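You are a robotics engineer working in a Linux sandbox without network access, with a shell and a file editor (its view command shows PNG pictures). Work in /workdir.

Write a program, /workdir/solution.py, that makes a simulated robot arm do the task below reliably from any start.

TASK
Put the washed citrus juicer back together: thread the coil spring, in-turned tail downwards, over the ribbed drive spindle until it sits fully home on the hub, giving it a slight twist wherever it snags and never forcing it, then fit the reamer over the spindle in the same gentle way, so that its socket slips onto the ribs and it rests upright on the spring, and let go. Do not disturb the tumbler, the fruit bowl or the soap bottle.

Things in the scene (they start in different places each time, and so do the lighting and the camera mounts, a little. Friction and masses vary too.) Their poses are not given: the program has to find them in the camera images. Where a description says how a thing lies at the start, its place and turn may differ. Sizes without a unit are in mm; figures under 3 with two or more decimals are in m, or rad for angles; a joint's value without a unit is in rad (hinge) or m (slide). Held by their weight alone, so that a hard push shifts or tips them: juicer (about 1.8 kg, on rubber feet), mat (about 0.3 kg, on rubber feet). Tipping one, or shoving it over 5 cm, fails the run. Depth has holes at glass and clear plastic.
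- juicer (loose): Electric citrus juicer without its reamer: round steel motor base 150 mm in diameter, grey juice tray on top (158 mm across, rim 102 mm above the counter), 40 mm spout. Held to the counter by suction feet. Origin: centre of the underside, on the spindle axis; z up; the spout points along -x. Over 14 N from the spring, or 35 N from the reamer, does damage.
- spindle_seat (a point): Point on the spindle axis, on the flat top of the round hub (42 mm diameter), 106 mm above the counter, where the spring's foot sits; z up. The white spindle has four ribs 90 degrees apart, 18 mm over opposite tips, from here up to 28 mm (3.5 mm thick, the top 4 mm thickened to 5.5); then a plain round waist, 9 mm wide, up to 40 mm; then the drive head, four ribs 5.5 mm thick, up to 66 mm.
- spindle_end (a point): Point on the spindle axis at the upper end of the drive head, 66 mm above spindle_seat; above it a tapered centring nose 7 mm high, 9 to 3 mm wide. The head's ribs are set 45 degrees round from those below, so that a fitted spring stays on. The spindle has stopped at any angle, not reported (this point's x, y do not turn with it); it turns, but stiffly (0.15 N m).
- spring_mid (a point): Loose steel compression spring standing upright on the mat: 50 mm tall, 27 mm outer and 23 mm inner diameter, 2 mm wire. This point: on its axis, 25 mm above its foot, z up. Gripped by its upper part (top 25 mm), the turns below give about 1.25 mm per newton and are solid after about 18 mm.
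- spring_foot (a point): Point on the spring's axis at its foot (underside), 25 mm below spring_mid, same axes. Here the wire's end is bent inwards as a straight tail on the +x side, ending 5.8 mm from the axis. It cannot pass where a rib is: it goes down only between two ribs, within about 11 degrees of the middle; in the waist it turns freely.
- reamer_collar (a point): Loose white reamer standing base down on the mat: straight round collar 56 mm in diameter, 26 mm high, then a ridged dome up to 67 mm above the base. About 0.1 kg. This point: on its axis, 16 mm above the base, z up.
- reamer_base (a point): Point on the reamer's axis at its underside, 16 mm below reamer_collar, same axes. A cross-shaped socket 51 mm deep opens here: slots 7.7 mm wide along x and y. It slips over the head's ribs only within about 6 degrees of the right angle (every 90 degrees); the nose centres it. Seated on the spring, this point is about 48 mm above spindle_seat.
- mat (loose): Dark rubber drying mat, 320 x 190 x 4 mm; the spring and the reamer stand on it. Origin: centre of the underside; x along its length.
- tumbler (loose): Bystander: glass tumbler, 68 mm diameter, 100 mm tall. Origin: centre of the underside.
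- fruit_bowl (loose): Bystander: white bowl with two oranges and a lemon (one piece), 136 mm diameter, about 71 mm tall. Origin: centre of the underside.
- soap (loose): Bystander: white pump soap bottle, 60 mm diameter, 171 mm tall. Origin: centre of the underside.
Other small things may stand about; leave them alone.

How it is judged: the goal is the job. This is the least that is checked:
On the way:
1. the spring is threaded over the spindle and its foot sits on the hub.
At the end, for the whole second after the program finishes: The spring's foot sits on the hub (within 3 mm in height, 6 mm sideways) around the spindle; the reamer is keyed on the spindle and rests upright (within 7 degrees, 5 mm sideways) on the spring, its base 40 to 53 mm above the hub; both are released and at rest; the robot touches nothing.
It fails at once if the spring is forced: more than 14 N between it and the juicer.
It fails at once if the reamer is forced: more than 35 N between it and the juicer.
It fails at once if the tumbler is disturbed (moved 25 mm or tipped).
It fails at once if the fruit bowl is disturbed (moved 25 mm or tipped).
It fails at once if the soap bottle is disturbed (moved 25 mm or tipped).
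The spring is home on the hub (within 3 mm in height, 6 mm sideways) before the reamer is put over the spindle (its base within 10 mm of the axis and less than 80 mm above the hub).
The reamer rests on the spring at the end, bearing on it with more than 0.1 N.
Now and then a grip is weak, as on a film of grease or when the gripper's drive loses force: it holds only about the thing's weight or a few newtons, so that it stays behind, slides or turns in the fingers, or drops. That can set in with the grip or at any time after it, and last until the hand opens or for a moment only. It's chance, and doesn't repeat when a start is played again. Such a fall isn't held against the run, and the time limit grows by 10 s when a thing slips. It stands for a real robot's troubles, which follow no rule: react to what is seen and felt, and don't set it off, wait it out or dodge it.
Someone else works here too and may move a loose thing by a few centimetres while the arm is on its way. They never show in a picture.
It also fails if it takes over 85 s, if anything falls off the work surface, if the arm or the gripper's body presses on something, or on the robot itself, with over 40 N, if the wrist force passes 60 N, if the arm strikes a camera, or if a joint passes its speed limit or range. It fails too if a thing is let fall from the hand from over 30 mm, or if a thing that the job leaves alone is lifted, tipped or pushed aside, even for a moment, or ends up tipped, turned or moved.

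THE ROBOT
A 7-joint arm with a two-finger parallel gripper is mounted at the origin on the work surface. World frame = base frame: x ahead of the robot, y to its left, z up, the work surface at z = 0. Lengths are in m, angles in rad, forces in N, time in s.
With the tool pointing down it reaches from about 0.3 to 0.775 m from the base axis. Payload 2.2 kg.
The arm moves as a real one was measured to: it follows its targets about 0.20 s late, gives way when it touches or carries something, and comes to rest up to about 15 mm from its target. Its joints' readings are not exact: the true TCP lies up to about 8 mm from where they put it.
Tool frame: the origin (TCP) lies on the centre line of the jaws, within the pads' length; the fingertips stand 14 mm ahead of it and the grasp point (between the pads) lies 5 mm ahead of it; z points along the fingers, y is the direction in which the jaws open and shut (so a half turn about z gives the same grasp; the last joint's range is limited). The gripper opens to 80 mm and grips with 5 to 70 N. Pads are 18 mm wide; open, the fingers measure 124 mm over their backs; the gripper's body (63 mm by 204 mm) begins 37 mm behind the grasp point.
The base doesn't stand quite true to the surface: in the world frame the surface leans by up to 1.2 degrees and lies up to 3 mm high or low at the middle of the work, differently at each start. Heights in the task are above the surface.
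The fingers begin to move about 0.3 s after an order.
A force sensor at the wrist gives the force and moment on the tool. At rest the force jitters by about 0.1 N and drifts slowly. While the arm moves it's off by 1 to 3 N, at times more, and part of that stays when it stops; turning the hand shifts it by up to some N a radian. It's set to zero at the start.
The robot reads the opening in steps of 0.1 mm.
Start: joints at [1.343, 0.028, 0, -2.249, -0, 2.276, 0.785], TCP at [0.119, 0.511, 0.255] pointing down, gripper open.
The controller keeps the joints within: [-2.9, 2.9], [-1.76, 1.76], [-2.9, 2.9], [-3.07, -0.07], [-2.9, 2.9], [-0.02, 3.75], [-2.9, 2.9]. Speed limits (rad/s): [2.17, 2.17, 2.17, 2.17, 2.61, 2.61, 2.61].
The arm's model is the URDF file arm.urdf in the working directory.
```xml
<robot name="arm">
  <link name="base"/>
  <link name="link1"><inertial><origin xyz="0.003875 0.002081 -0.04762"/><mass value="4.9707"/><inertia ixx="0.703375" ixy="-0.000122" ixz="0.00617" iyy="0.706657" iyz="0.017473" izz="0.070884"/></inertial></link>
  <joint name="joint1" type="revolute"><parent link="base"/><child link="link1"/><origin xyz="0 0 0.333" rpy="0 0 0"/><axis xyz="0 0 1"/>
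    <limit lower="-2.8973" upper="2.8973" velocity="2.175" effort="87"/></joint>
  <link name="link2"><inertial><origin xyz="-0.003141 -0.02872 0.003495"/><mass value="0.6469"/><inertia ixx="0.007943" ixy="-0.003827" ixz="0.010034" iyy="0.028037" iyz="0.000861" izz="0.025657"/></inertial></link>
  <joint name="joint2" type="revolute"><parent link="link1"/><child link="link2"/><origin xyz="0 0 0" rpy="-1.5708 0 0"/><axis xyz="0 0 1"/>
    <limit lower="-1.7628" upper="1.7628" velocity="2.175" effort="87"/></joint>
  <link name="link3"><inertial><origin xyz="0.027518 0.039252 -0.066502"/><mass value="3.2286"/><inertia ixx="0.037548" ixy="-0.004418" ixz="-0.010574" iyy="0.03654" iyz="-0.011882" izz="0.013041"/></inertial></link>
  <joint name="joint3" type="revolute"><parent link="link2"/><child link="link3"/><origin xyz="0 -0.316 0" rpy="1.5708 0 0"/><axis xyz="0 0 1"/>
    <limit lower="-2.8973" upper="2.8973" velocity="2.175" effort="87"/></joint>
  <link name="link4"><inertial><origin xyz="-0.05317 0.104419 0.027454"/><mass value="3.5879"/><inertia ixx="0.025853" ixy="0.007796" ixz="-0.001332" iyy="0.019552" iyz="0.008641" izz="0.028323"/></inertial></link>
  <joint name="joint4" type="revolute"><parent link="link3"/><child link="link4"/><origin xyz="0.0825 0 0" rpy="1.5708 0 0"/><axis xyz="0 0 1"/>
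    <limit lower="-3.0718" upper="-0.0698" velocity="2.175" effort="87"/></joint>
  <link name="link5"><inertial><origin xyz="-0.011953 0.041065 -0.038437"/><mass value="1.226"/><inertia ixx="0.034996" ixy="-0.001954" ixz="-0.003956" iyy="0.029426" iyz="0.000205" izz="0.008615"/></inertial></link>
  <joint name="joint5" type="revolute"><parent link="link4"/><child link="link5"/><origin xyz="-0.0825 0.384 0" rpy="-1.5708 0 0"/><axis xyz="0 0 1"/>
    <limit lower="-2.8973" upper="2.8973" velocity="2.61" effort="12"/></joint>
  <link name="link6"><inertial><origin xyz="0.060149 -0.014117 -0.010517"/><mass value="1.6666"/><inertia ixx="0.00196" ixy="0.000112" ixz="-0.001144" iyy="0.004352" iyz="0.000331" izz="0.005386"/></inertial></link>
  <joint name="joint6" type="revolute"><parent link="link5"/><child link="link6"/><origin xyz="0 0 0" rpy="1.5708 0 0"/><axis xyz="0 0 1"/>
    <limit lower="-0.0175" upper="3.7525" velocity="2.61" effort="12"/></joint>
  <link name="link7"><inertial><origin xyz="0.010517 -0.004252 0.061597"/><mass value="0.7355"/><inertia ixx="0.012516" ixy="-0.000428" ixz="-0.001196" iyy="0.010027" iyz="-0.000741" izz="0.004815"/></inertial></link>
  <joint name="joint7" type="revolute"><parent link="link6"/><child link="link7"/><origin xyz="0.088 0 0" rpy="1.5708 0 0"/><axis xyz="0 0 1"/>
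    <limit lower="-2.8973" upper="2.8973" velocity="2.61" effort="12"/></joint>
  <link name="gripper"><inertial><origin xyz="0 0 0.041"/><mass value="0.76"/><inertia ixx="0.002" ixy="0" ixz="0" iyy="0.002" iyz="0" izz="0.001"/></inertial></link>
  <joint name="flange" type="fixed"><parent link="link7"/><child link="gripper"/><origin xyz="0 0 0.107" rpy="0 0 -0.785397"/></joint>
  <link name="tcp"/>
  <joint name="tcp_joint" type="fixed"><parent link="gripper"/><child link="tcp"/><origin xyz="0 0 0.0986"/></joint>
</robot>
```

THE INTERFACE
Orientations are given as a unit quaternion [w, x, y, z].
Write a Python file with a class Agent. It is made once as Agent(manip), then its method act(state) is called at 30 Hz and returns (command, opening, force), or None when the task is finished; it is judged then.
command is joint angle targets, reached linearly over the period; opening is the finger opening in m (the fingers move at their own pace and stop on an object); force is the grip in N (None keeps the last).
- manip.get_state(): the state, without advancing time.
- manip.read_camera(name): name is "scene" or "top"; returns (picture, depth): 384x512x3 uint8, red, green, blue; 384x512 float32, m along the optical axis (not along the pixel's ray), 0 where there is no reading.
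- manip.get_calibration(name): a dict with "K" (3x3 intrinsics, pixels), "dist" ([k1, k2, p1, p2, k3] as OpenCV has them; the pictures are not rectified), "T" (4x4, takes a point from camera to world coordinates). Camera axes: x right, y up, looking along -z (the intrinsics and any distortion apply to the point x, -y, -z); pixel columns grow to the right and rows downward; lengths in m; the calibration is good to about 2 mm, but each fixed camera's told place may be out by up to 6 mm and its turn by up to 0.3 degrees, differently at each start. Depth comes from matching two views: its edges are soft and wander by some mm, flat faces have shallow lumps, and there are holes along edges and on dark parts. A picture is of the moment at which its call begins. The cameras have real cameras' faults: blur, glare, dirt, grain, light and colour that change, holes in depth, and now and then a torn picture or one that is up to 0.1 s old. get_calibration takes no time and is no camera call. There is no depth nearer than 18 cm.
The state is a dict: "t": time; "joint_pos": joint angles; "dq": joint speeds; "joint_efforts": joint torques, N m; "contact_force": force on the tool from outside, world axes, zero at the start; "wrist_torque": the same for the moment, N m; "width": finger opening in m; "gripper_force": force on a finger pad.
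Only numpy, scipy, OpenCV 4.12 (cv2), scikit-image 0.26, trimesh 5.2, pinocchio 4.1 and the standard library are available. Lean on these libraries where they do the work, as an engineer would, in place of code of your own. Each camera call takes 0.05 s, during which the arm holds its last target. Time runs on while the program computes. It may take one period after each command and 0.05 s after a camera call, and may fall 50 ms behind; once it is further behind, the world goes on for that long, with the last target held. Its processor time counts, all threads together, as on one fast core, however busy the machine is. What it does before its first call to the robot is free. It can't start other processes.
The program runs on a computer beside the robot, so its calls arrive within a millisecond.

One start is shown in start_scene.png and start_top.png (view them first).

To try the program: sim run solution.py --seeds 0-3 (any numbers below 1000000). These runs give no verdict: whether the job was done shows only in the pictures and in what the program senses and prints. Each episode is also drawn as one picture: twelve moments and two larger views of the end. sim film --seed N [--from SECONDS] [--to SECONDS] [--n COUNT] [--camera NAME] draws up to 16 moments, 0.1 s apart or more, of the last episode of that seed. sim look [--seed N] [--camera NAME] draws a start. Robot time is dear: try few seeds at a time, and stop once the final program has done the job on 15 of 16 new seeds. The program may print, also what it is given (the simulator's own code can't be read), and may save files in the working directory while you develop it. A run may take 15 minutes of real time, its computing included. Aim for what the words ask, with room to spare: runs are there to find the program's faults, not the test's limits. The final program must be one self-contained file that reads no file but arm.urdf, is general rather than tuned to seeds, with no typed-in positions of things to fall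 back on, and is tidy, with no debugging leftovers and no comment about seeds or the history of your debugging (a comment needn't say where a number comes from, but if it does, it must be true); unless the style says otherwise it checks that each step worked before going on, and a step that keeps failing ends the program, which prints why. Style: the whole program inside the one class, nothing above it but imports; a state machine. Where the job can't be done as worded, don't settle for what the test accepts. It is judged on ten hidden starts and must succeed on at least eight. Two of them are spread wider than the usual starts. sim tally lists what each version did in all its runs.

View /workdir/start_scene.png

View /workdir/start_top.png

```bash
cd /workdir; ls -la; sim --help; sim run --help; sim film --help; sim look --help; nproc; python3 -V; python3 -c "import matplotlib"
```

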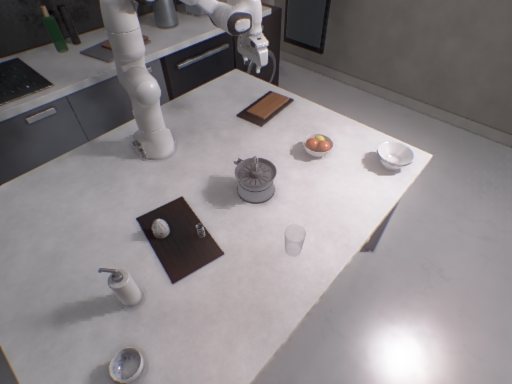

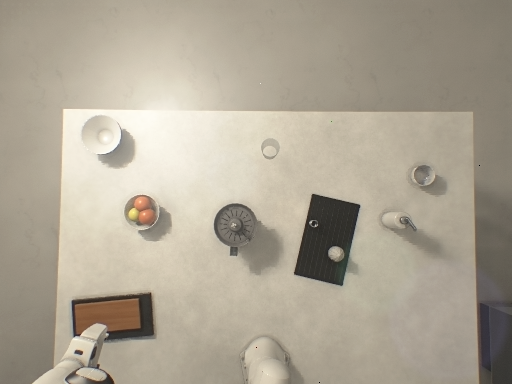

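```text
total 412
drwxr-xr-x  3 agent agent   4096 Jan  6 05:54 .
drwxr-xr-x 23 root  root    4096 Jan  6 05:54 ..
-rw-r--r--  1 agent agent   3571 Jan  1  1970 arm.urdf
drwxr-xr-x  2 agent agent   4096 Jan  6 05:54 pics
-rw-r--r--  1 agent agent 191149 Jan  1  1970 start_scene.png
-rw-r--r--  1 agent agent 211494 Jan  1  1970 start_top.png
usage: sim [-h] {run,look,film,tally} ...

positional arguments:
  {run,look,film,tally}

options:
  -h, --help            show this help message and exit
usage: sim run [-h] [--seeds SEEDS] [--film] program

positional arguments:
  program

options:
  -h, --help     show this help message and exit
  --seeds SEEDS
  --film
usage: sim film [-h] [--seed SEED] [--from START] [--to STOP] [--n N]
                [--camera CAMERA]

options:
  -h, --help       show this help message and exit
  --seed SEED
  --from START
  --to STOP
  --n N
  --camera CAMERA
usage: sim look [-h] [--seed SEED] [--camera CAMERA]

options:
  -h, --help       show this help message and exit
  --seed SEED
  --camera CAMERA
4
Python 3.13.15
Traceback (most recent call last):
  File "<string>", line 1, in <module>
    import matplotlib
ModuleNotFoundError: No module named 'matplotlib'
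```

```bash
cd /workdir; mkdir -p dev data; cat > dev/probe0.py <<'E'
import numpy as np, pickle, os, time
class Agent:
    def __init__(s, m):
        s.m=m
    def act(s, st):
        d={'st':st}
        for c in ('scene','top'):
            d[c]=[s.m.read_camera(c) for i in range(4)]
            d[c+'_cal']=s.m.get_calibration(c)
        n=len([f for f in os.listdir('/workdir/data') if f.startswith('p0_')])
        pickle.dump(d,open('/workdir/data/p0_%d_%d.pkl'%(n,int(time.time()*1000)%100000),'wb'))
        print(st, d['top_cal'], d['scene_cal'])
        return None
E
time sim run dev/probe0.py --seeds 0-1; ls data pics; sim tally
```

```text
seed 0: ran (1.7 s)
  peaks (forces smoothed over 0.04 s; joint_speed as a share of its limit): {'wrist_N': 0.03, 'joint_speed': 0.0}
  printed:
    {'t': 0.0, 'joint_pos': array([ 1.34289785e+00,  2.71371569e-02,  9.79581454e-05, -2.25100678e+00,
           -2.02432963e-07,  2.27628280e+00,  7.85403721e-01]), 'dq': array([-0.00126726, -0.00016603, -0.00096899,  0.00069305,  0.0007205 ,
            0.00150286,  0.00031407]), 'joint_efforts': array([-1.12929431e-01, -2.94874631e+01, -4.22709408e-02,  2.10667277e+01,
            4.71231800e-01,  2.32495741e+00,  1.13664586e-02]), 'contact_force': array([0., 0., 0.]), 'wrist_torque': array([-0.00390947, -0.00252879, -0.00588047]), 'gripper_force': 0.0, 'width': 0.080484} {'K': array([[324.48,   0.  , 257.34],
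           [  0.  , 324.48, 202.62],
           [  0.  ,   0.  ,   1.  ]]), 'dist': array([0.028, 0.   , 0.   , 0.   , 0.   ]), 'T': array([[-0.00735788,  0.99789297, -0.064463  ,  0.52571942],
           [-0.99993315, -0.00791727, -0.00842667,  0.00457719],
           [-0.00891928,  0.06439669,  0.99788452,  1.26260534],
           [ 0.        ,  0.        ,  0.        ,  1.        ]])} {'K': array([[312.56 ,   0.   , 259.212],
           [  0.   , 312.12 , 193.892],
           [  0.   ,   0.   ,   1.   ]]), 'dist': array([-0.05513,  0.06234, -0.00062,  0.00087, -0.02063]), 'T': array([[ 0.73473489, -0.51013045,  0.44713708,  1.08073257],
           [ 0.67830038,  0.54417041, -0.49374807, -0.51712071],
           [ 0.00855716,  0.66606719,  0.74584266,  0.94436217],
           [ 0.        ,  0.        ,  0.        ,  1.        ]])}
seed 1: ran (1.7 s)
  peaks (forces smoothed over 0.04 s; joint_speed as a share of its limit): {'wrist_N': 0.03, 'joint_speed': 0.0}
  printed:
    {'t': 0.0, 'joint_pos': array([ 1.34290034e+00,  2.71557469e-02,  1.00340388e-04, -2.25099198e+00,
            5.07652388e-07,  2.27629109e+00,  7.85399112e-01]), 'dq': array([-0.00109742,  0.00058829,  0.00139015,  0.0014261 ,  0.00078733,
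            0.00098309,  0.00062906]), 'joint_efforts': array([-5.10088406e-01, -2.91068130e+01, -4.16004650e-01,  2.12644754e+01,
            5.10698935e-01,  2.36514872e+00,  1.06089210e-02]), 'contact_force': array([0., 0., 0.]), 'wrist_torque': array([ 0.00580291, -0.01327678,  0.00392807]), 'gripper_force': 0.0, 'width': 0.080484} {'K': array([[324.48,   0.  , 257.34],
           [  0.  , 324.48, 202.62],
           [  0.  ,   0.  ,   1.  ]]), 'dist': array([0.028, 0.   , 0.   , 0.   , 0.   ]), 'T': array([[-2.04914747e-02,  9.98150581e-01, -5.72321368e-02,
             5.28133904e-01],
           [-9.99789938e-01, -2.04336396e-02,  1.59562434e-03,
             3.02933956e-02],
           [ 4.23212504e-04,  5.72528112e-02,  9.98359623e-01,
             1.28288210e+00],
           [ 0.00000000e+00,  0.00000000e+00,  0.00000000e+00,
             1.00000000e+00]])} {'K': array([[312.56 ,   0.   , 259.212],
           [  0.   , 312.12 , 193.892],
           [  0.   ,   0.   ,   1.   ]]), 'dist': array([-0.05513,  0.06234, -0.00062,  0.00087, -0.02063]), 'T': array([[ 0.74761783, -0.47432107,  0.46485171,  1.09861523],
           [ 0.66408258,  0.54220443, -0.51478995, -0.52925145],
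           [-0.00786894,  0.69356606,  0.72035005,  0.903236  ],
           [ 0.        ,  0.        ,  0.        ,  1.        ]])}
2 run
data:
p0_0_41035.pkl
p0_1_42383.pkl

pics:
version 1, dev/probe0.py: 2 runs, on seeds 0-1; peak wrist force 0 N, highest fall 0 mm, largest shift of a thing to be left alone 0 mm
The program as it stands hasn't run.

real	0m19.392s
user	0m0.035s
sys	0m0.020s
```

```bash
cd /workdir; sed -i '/print(st/d' dev/probe0.py; sim run dev/probe0.py --seeds 2-9 | grep -c ran; cat > dev/v0.py <<'E'
import pickle,glob,cv2,numpy as np
fs=sorted(glob.glob('data/p0_*'))
print(fs)
for c in ('top','scene'):
    ims=[pickle.load(open(f,'rb'))[c][0][0][:,:,::-1] for f in fs[:9]]
    cv2.imwrite(f'pics/all_{c}.png',np.vstack([np.hstack(ims[i*3:i*3+3]) for i in range(3)]))
E
python3 dev/v0.py
```

View /workdir/pics/all_top.png

View /workdir/pics/all_scene.png

```text
8
['data/p0_0_41035.pkl', 'data/p0_1_42383.pkl', 'data/p0_2_70549.pkl', 'data/p0_3_71402.pkl', 'data/p0_4_71777.pkl', 'data/p0_5_73023.pkl', 'data/p0_6_91639.pkl', 'data/p0_7_92252.pkl', 'data/p0_8_92277.pkl', 'data/p0_9_93087.pkl']
```

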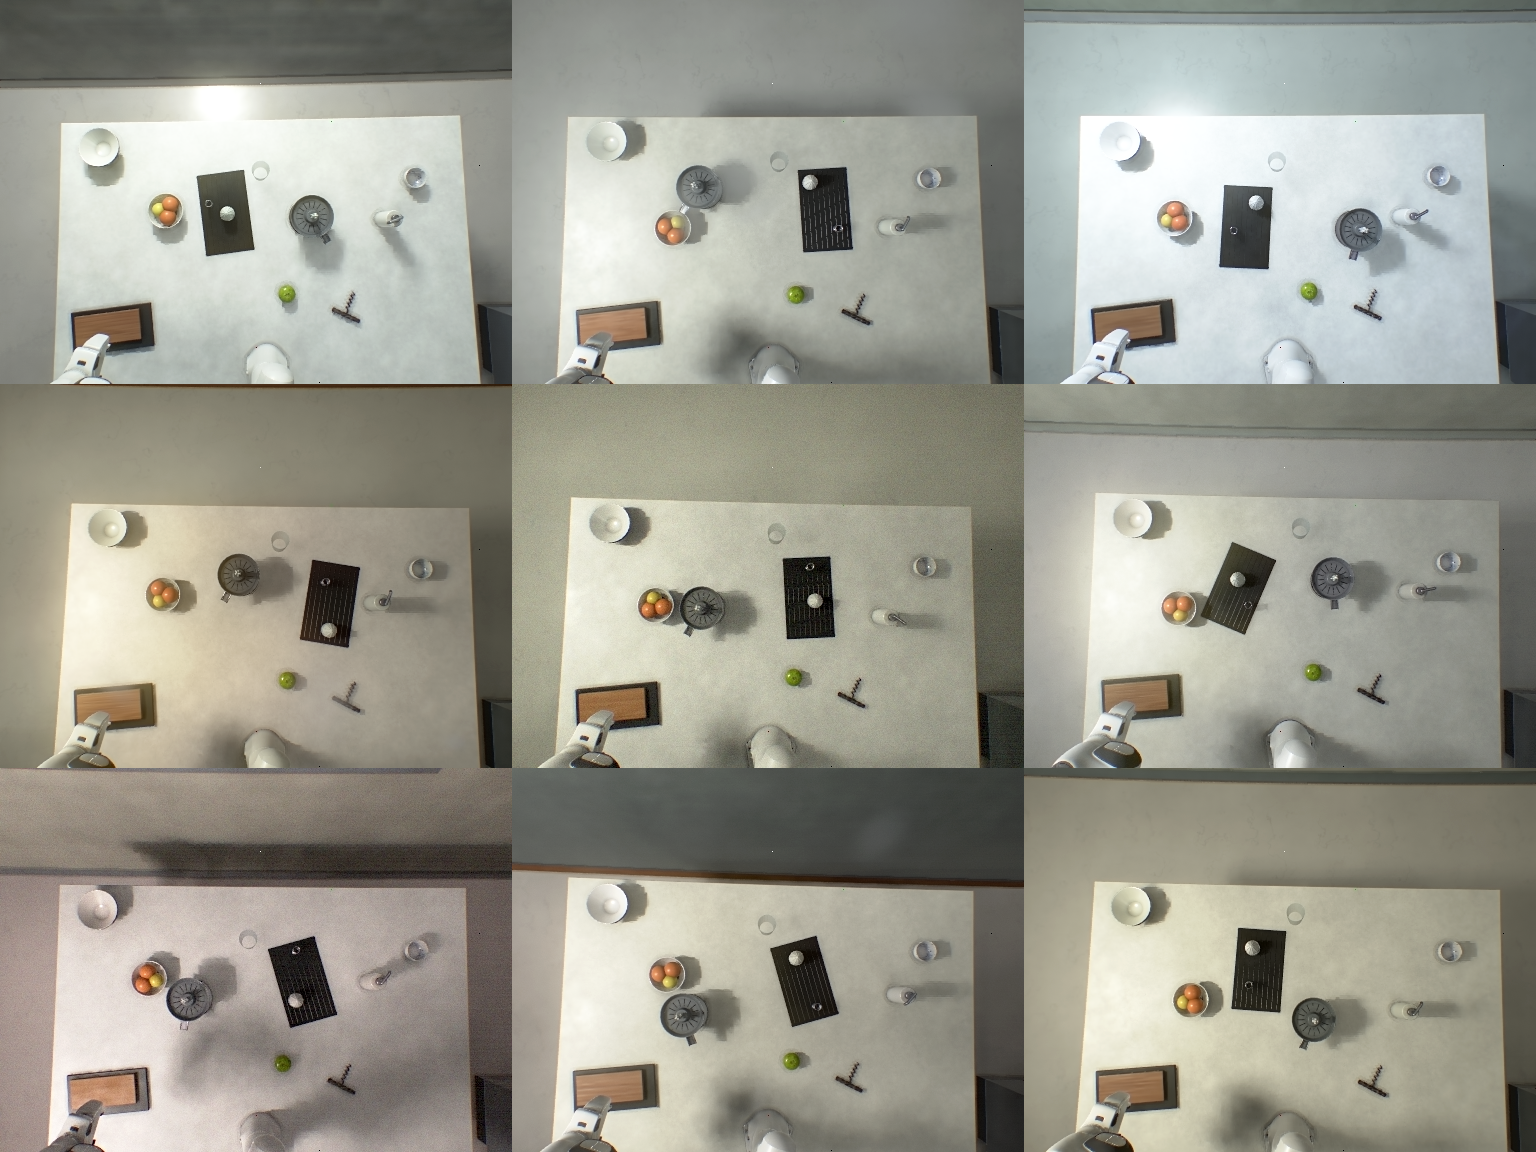

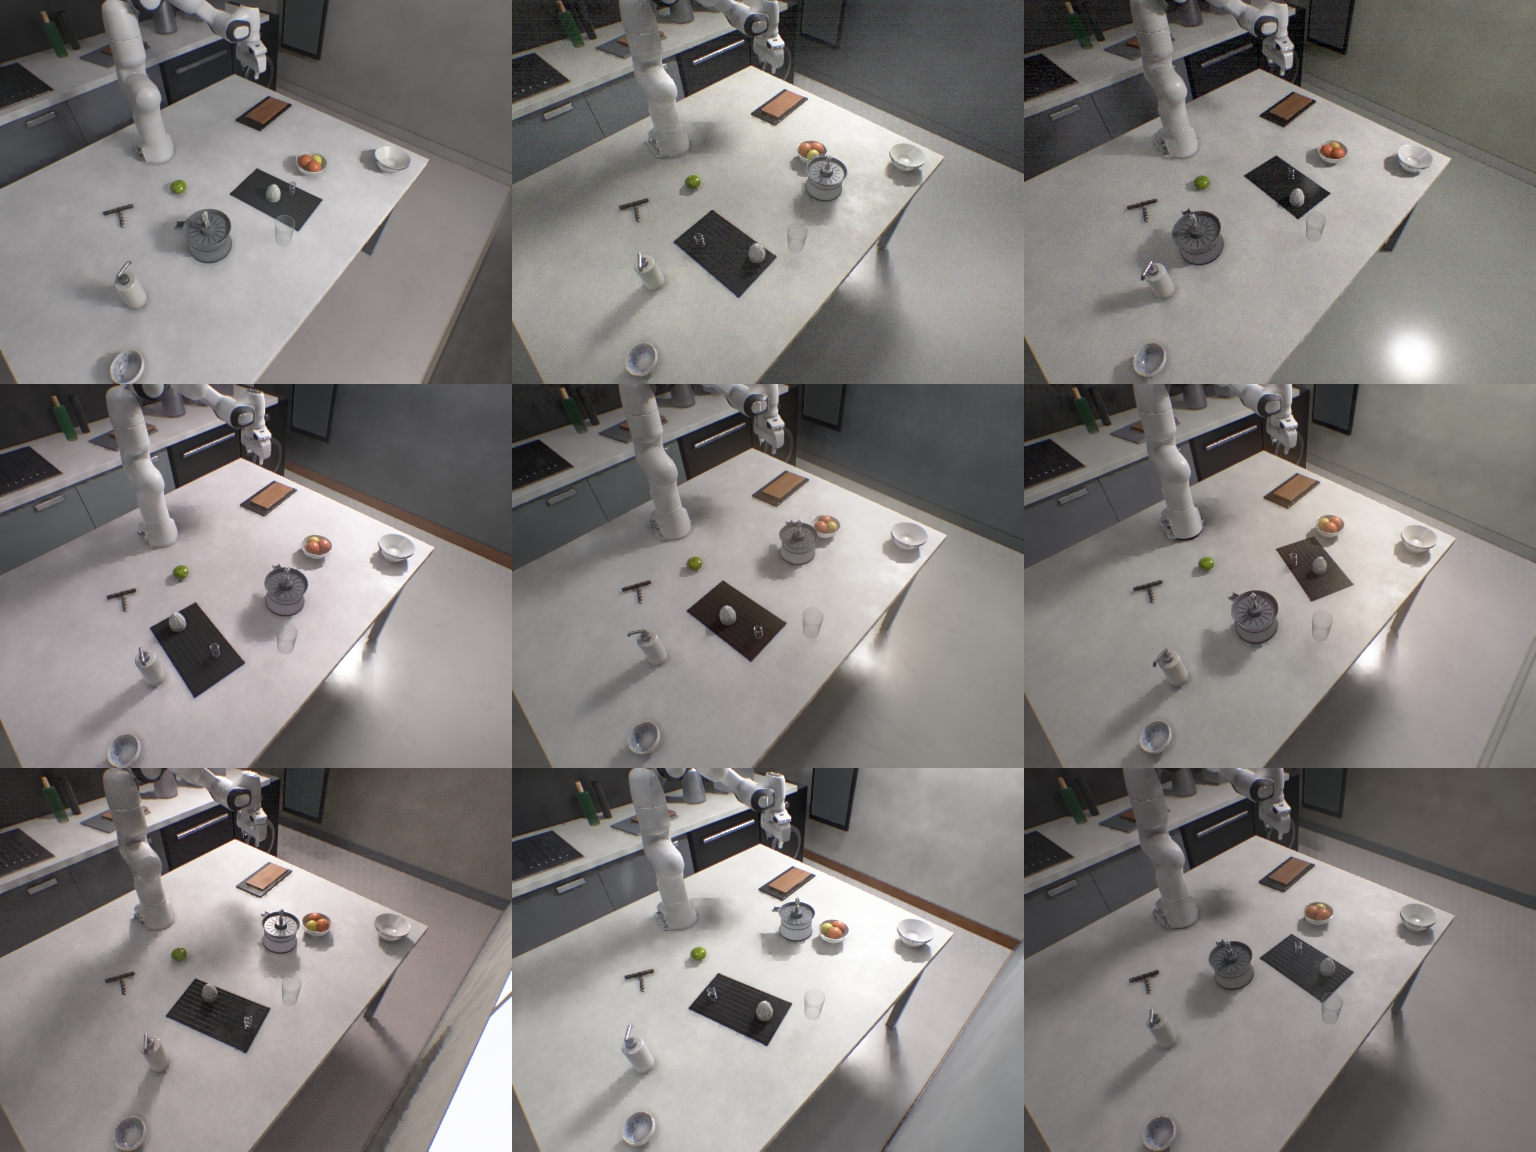

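```bash
cd /workdir; cat > dev/cm.py <<'E'
import pickle,glob,cv2,numpy as np
def load(): return [pickle.load(open(f,'rb')) for f in sorted(glob.glob('data/p0_*'),key=lambda f:int(f.split('_')[1]))]
def rays(cal):
    u,v=np.meshgrid(np.arange(512.),np.arange(384.))
    n=cv2.undistortPoints(np.stack([u,v],-1).reshape(-1,1,2),cal['K'],cal['dist']).reshape(384,512,2)
    return np.stack([n[...,0],-n[...,1],-np.ones((384,512))],-1)@cal['T'][:3,:3].T
def cloud(cal,d): return cal['T'][:3,3]+rays(cal)*d[...,None]
def proj(cal,P):
    T=cal['T'];q=(P.reshape(-1,3)-T[:3,3])@T[:3,:3]*[1,-1,-1]
    return cv2.projectPoints(q,np.zeros(3),np.zeros(3),cal['K'],cal['dist'])[0].reshape(P.shape[:-1]+(2,))
E
cat > dev/v1.py <<'E'
import sys; sys.path.insert(0,'dev')
from cm import *
D=load()
rows=[]
for d in D[:5]:
    r=[]
    for c in ('top','scene'):
        P=cloud(d[c+'_cal'],d[c][0][1]); ok=d[c][0][1]>0
        m=ok&(abs(P[...,2])<.03)&(P[...,0]>.2)&(P[...,0]<.8)&(abs(P[...,1])<.5)
        for i in range(4):
            A=np.c_[P[m][:,:2],np.ones(m.sum())];co=np.linalg.lstsq(A,P[m][:,2],rcond=None)[0]
            h=P[...,2]-P[...,:2]@co[:2]-co[2]; m&=abs(h)<.008
        print(c,co, co@[.5,0,1],h[m].std(), np.std((d[c][0][1]-d[c][1][1])[m&(d[c][1][1]>0)]))
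        im=cv2.applyColorMap(np.clip((h+.02)/.16*255,0,255).astype('u1'),cv2.COLORMAP_TURBO);im[~ok]=0
        im=im[130:290,130:420] if c=='top' else im[130:290,110:400]
        r.append(cv2.resize(im,None,fx=2.5,fy=2.5,interpolation=0))
    rows.append(np.hstack(r))
cv2.imwrite('pics/d.png',np.vstack(rows[:4]))
E
python3 dev/v1.py
```

View /workdir/pics/d.png

```text
top [-0.01811607  0.00339375  0.01040724] 0.0013492014569874405 0.0031047032504265197 0.0038153531
scene [-0.01639477  0.00110422  0.01154685] 0.0033494665371832637 0.0029140790239821973 0.0046507493
top [7.38100782e-05 1.20505896e-02 4.37156744e-03] 0.004408472475795385 0.0030548311179648775 0.0037123137
scene [-0.00491148  0.01431522  0.01186017] 0.009404428284700917 0.003121967314971209 0.004623061
top [-0.00158565  0.01834462 -0.00699404] -0.007786864038566537 0.0031148054279250526 0.0038481285
scene [-0.00258836  0.01501846  0.00607062] 0.004776438588536031 0.00297943798008815 0.0047030444
top [-0.01207853 -0.00251944  0.00747689] 0.0014376285091427556 0.00306408832824687 0.0038509886
scene [-0.01515739 -0.0052911   0.01816766] 0.010588967995405858 0.003101252484832548 0.0046211486
top [0.00568351 0.01340821 0.00495589] 0.007797648580759283 0.003085021764719867 0.0038360958
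scene [ 0.0020179   0.01830003 -0.00096037] 4.857751830819525e-05 0.0029939766578527625 0.004578283
```

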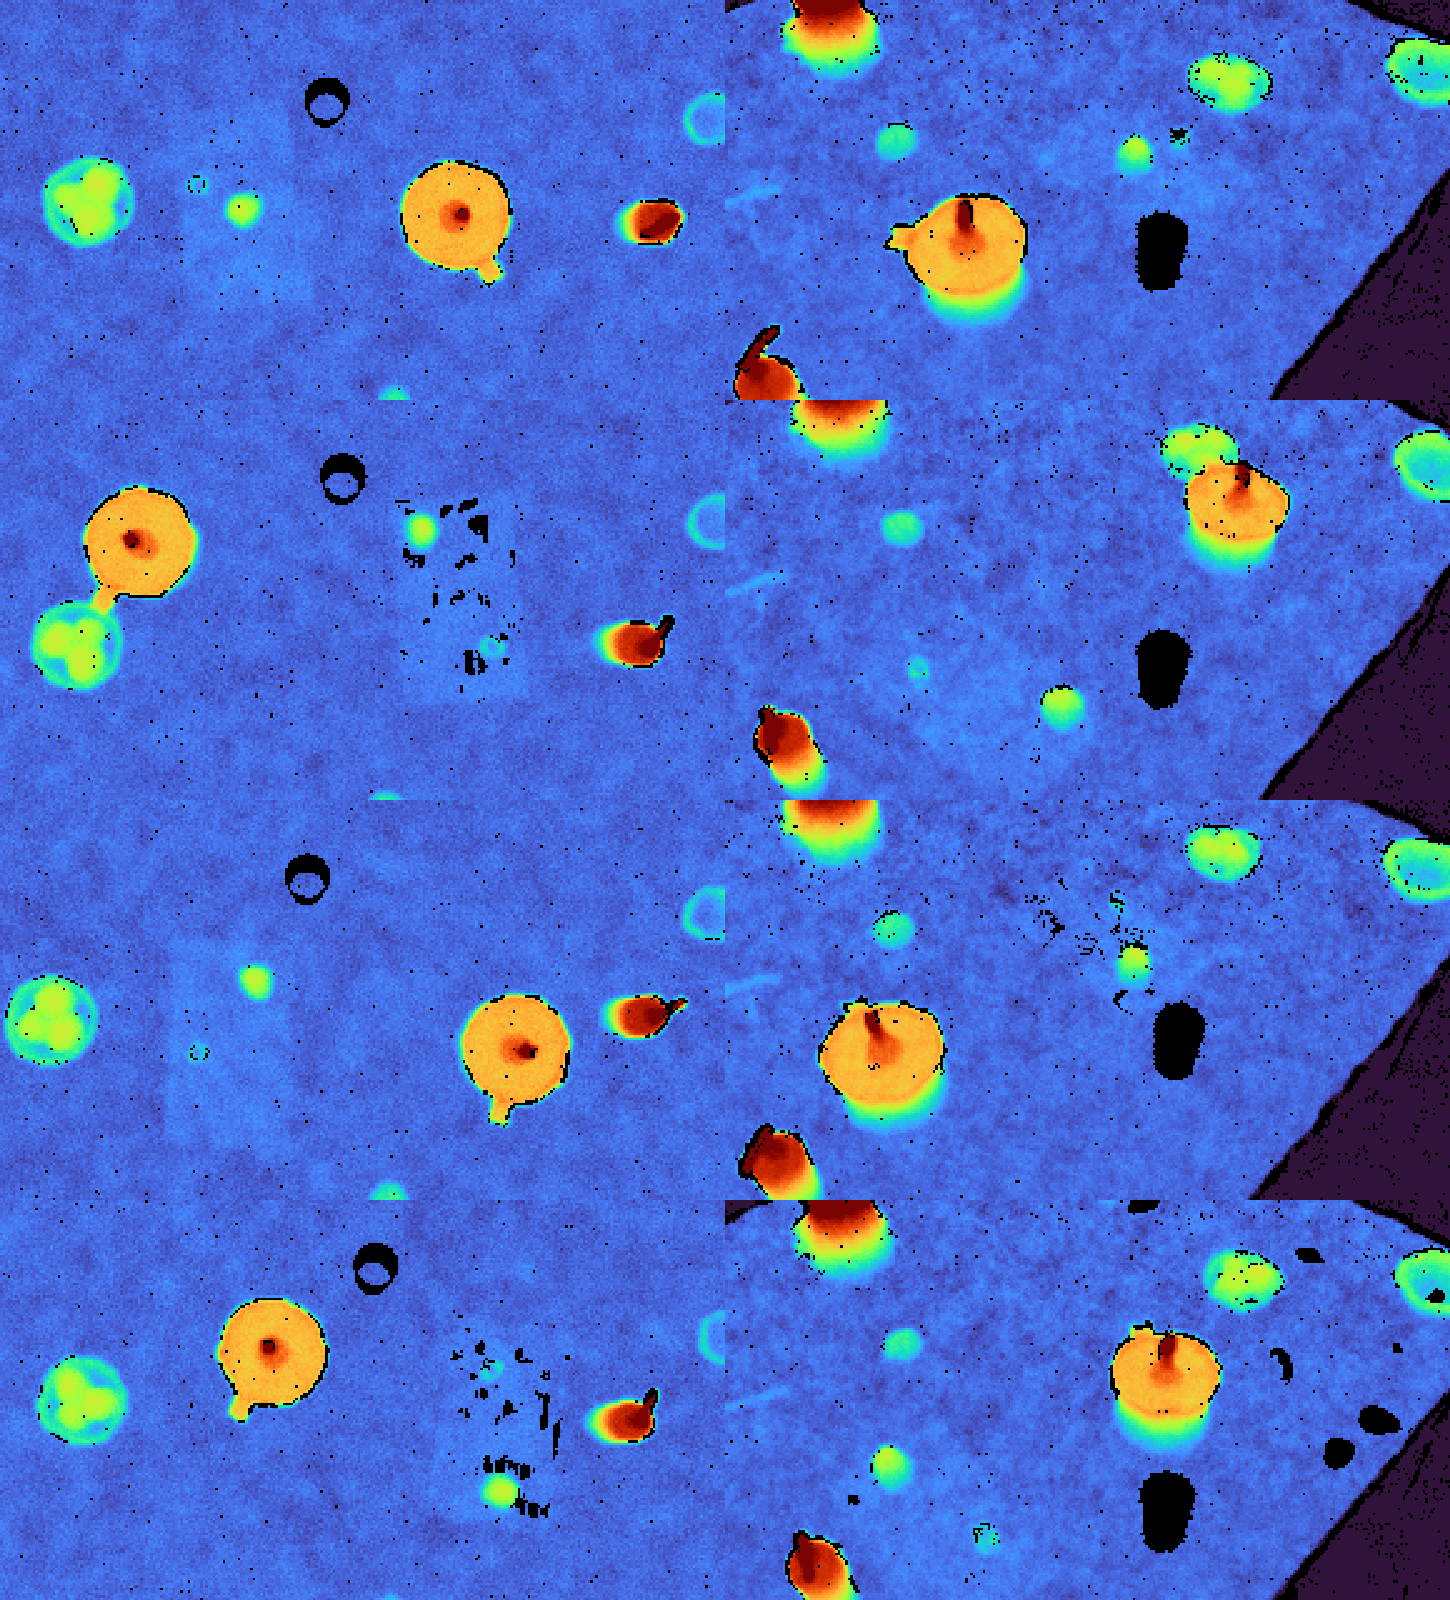

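```bash
cd /workdir; cat >> dev/cm.py <<'E'
def plane(cal,d):
    P=cloud(cal,d); m=(d>0)&(abs(P[...,2])<.03)&(P[...,0]>.2)&(P[...,0]<.8)&(abs(P[...,1])<.5)
    for i in range(4):
        A=np.c_[P[m][:,:2],np.ones(m.sum())];co=np.linalg.lstsq(A,P[m][:,2],rcond=None)[0]
        h=P[...,2]-P[...,:2]@co[:2]-co[2]; m&=abs(h)<.008
    return co,P,h
E
cat > dev/v2.py <<'E'
import sys; sys.path.insert(0,'dev')
from cm import *
D=load()
rows=[]
for d in D[:10]:
    r=[]
    co,P,h=plane(d['top_cal'],d['top'][0][1])
    g=d['top'][0][0].mean(2)
    m=((g<.4*np.median(g[150:300,100:400]))&(abs(h)<.015)&(P[...,0]>.3)&(P[...,0]<.8)&(abs(P[...,1])<.45)).astype('u1')
    n,l,st,ce=cv2.connectedComponentsWithStats(cv2.morphologyEx(m,cv2.MORPH_OPEN,np.ones((3,3))));k=1+st[1:,4].argmax()
    c3=P[l==k].mean(0)
    for c in ('top','scene'):
        u,v=proj(d[c+'_cal'],c3).round().astype(int)
        im=np.mean([x[0] for x in d[c]],0)[v-45:v+45,u-45:u+45,::-1].astype('u1')
        r.append(cv2.resize(im,None,fx=4.4,fy=4.4,interpolation=cv2.INTER_CUBIC))
    rows.append(np.hstack(r))
cv2.imwrite('pics/d.png',np.vstack([np.hstack(rows[i*2:i*2+2]) for i in range(4)]))
E
python3 dev/v2.py
```

View /workdir/pics/d.png

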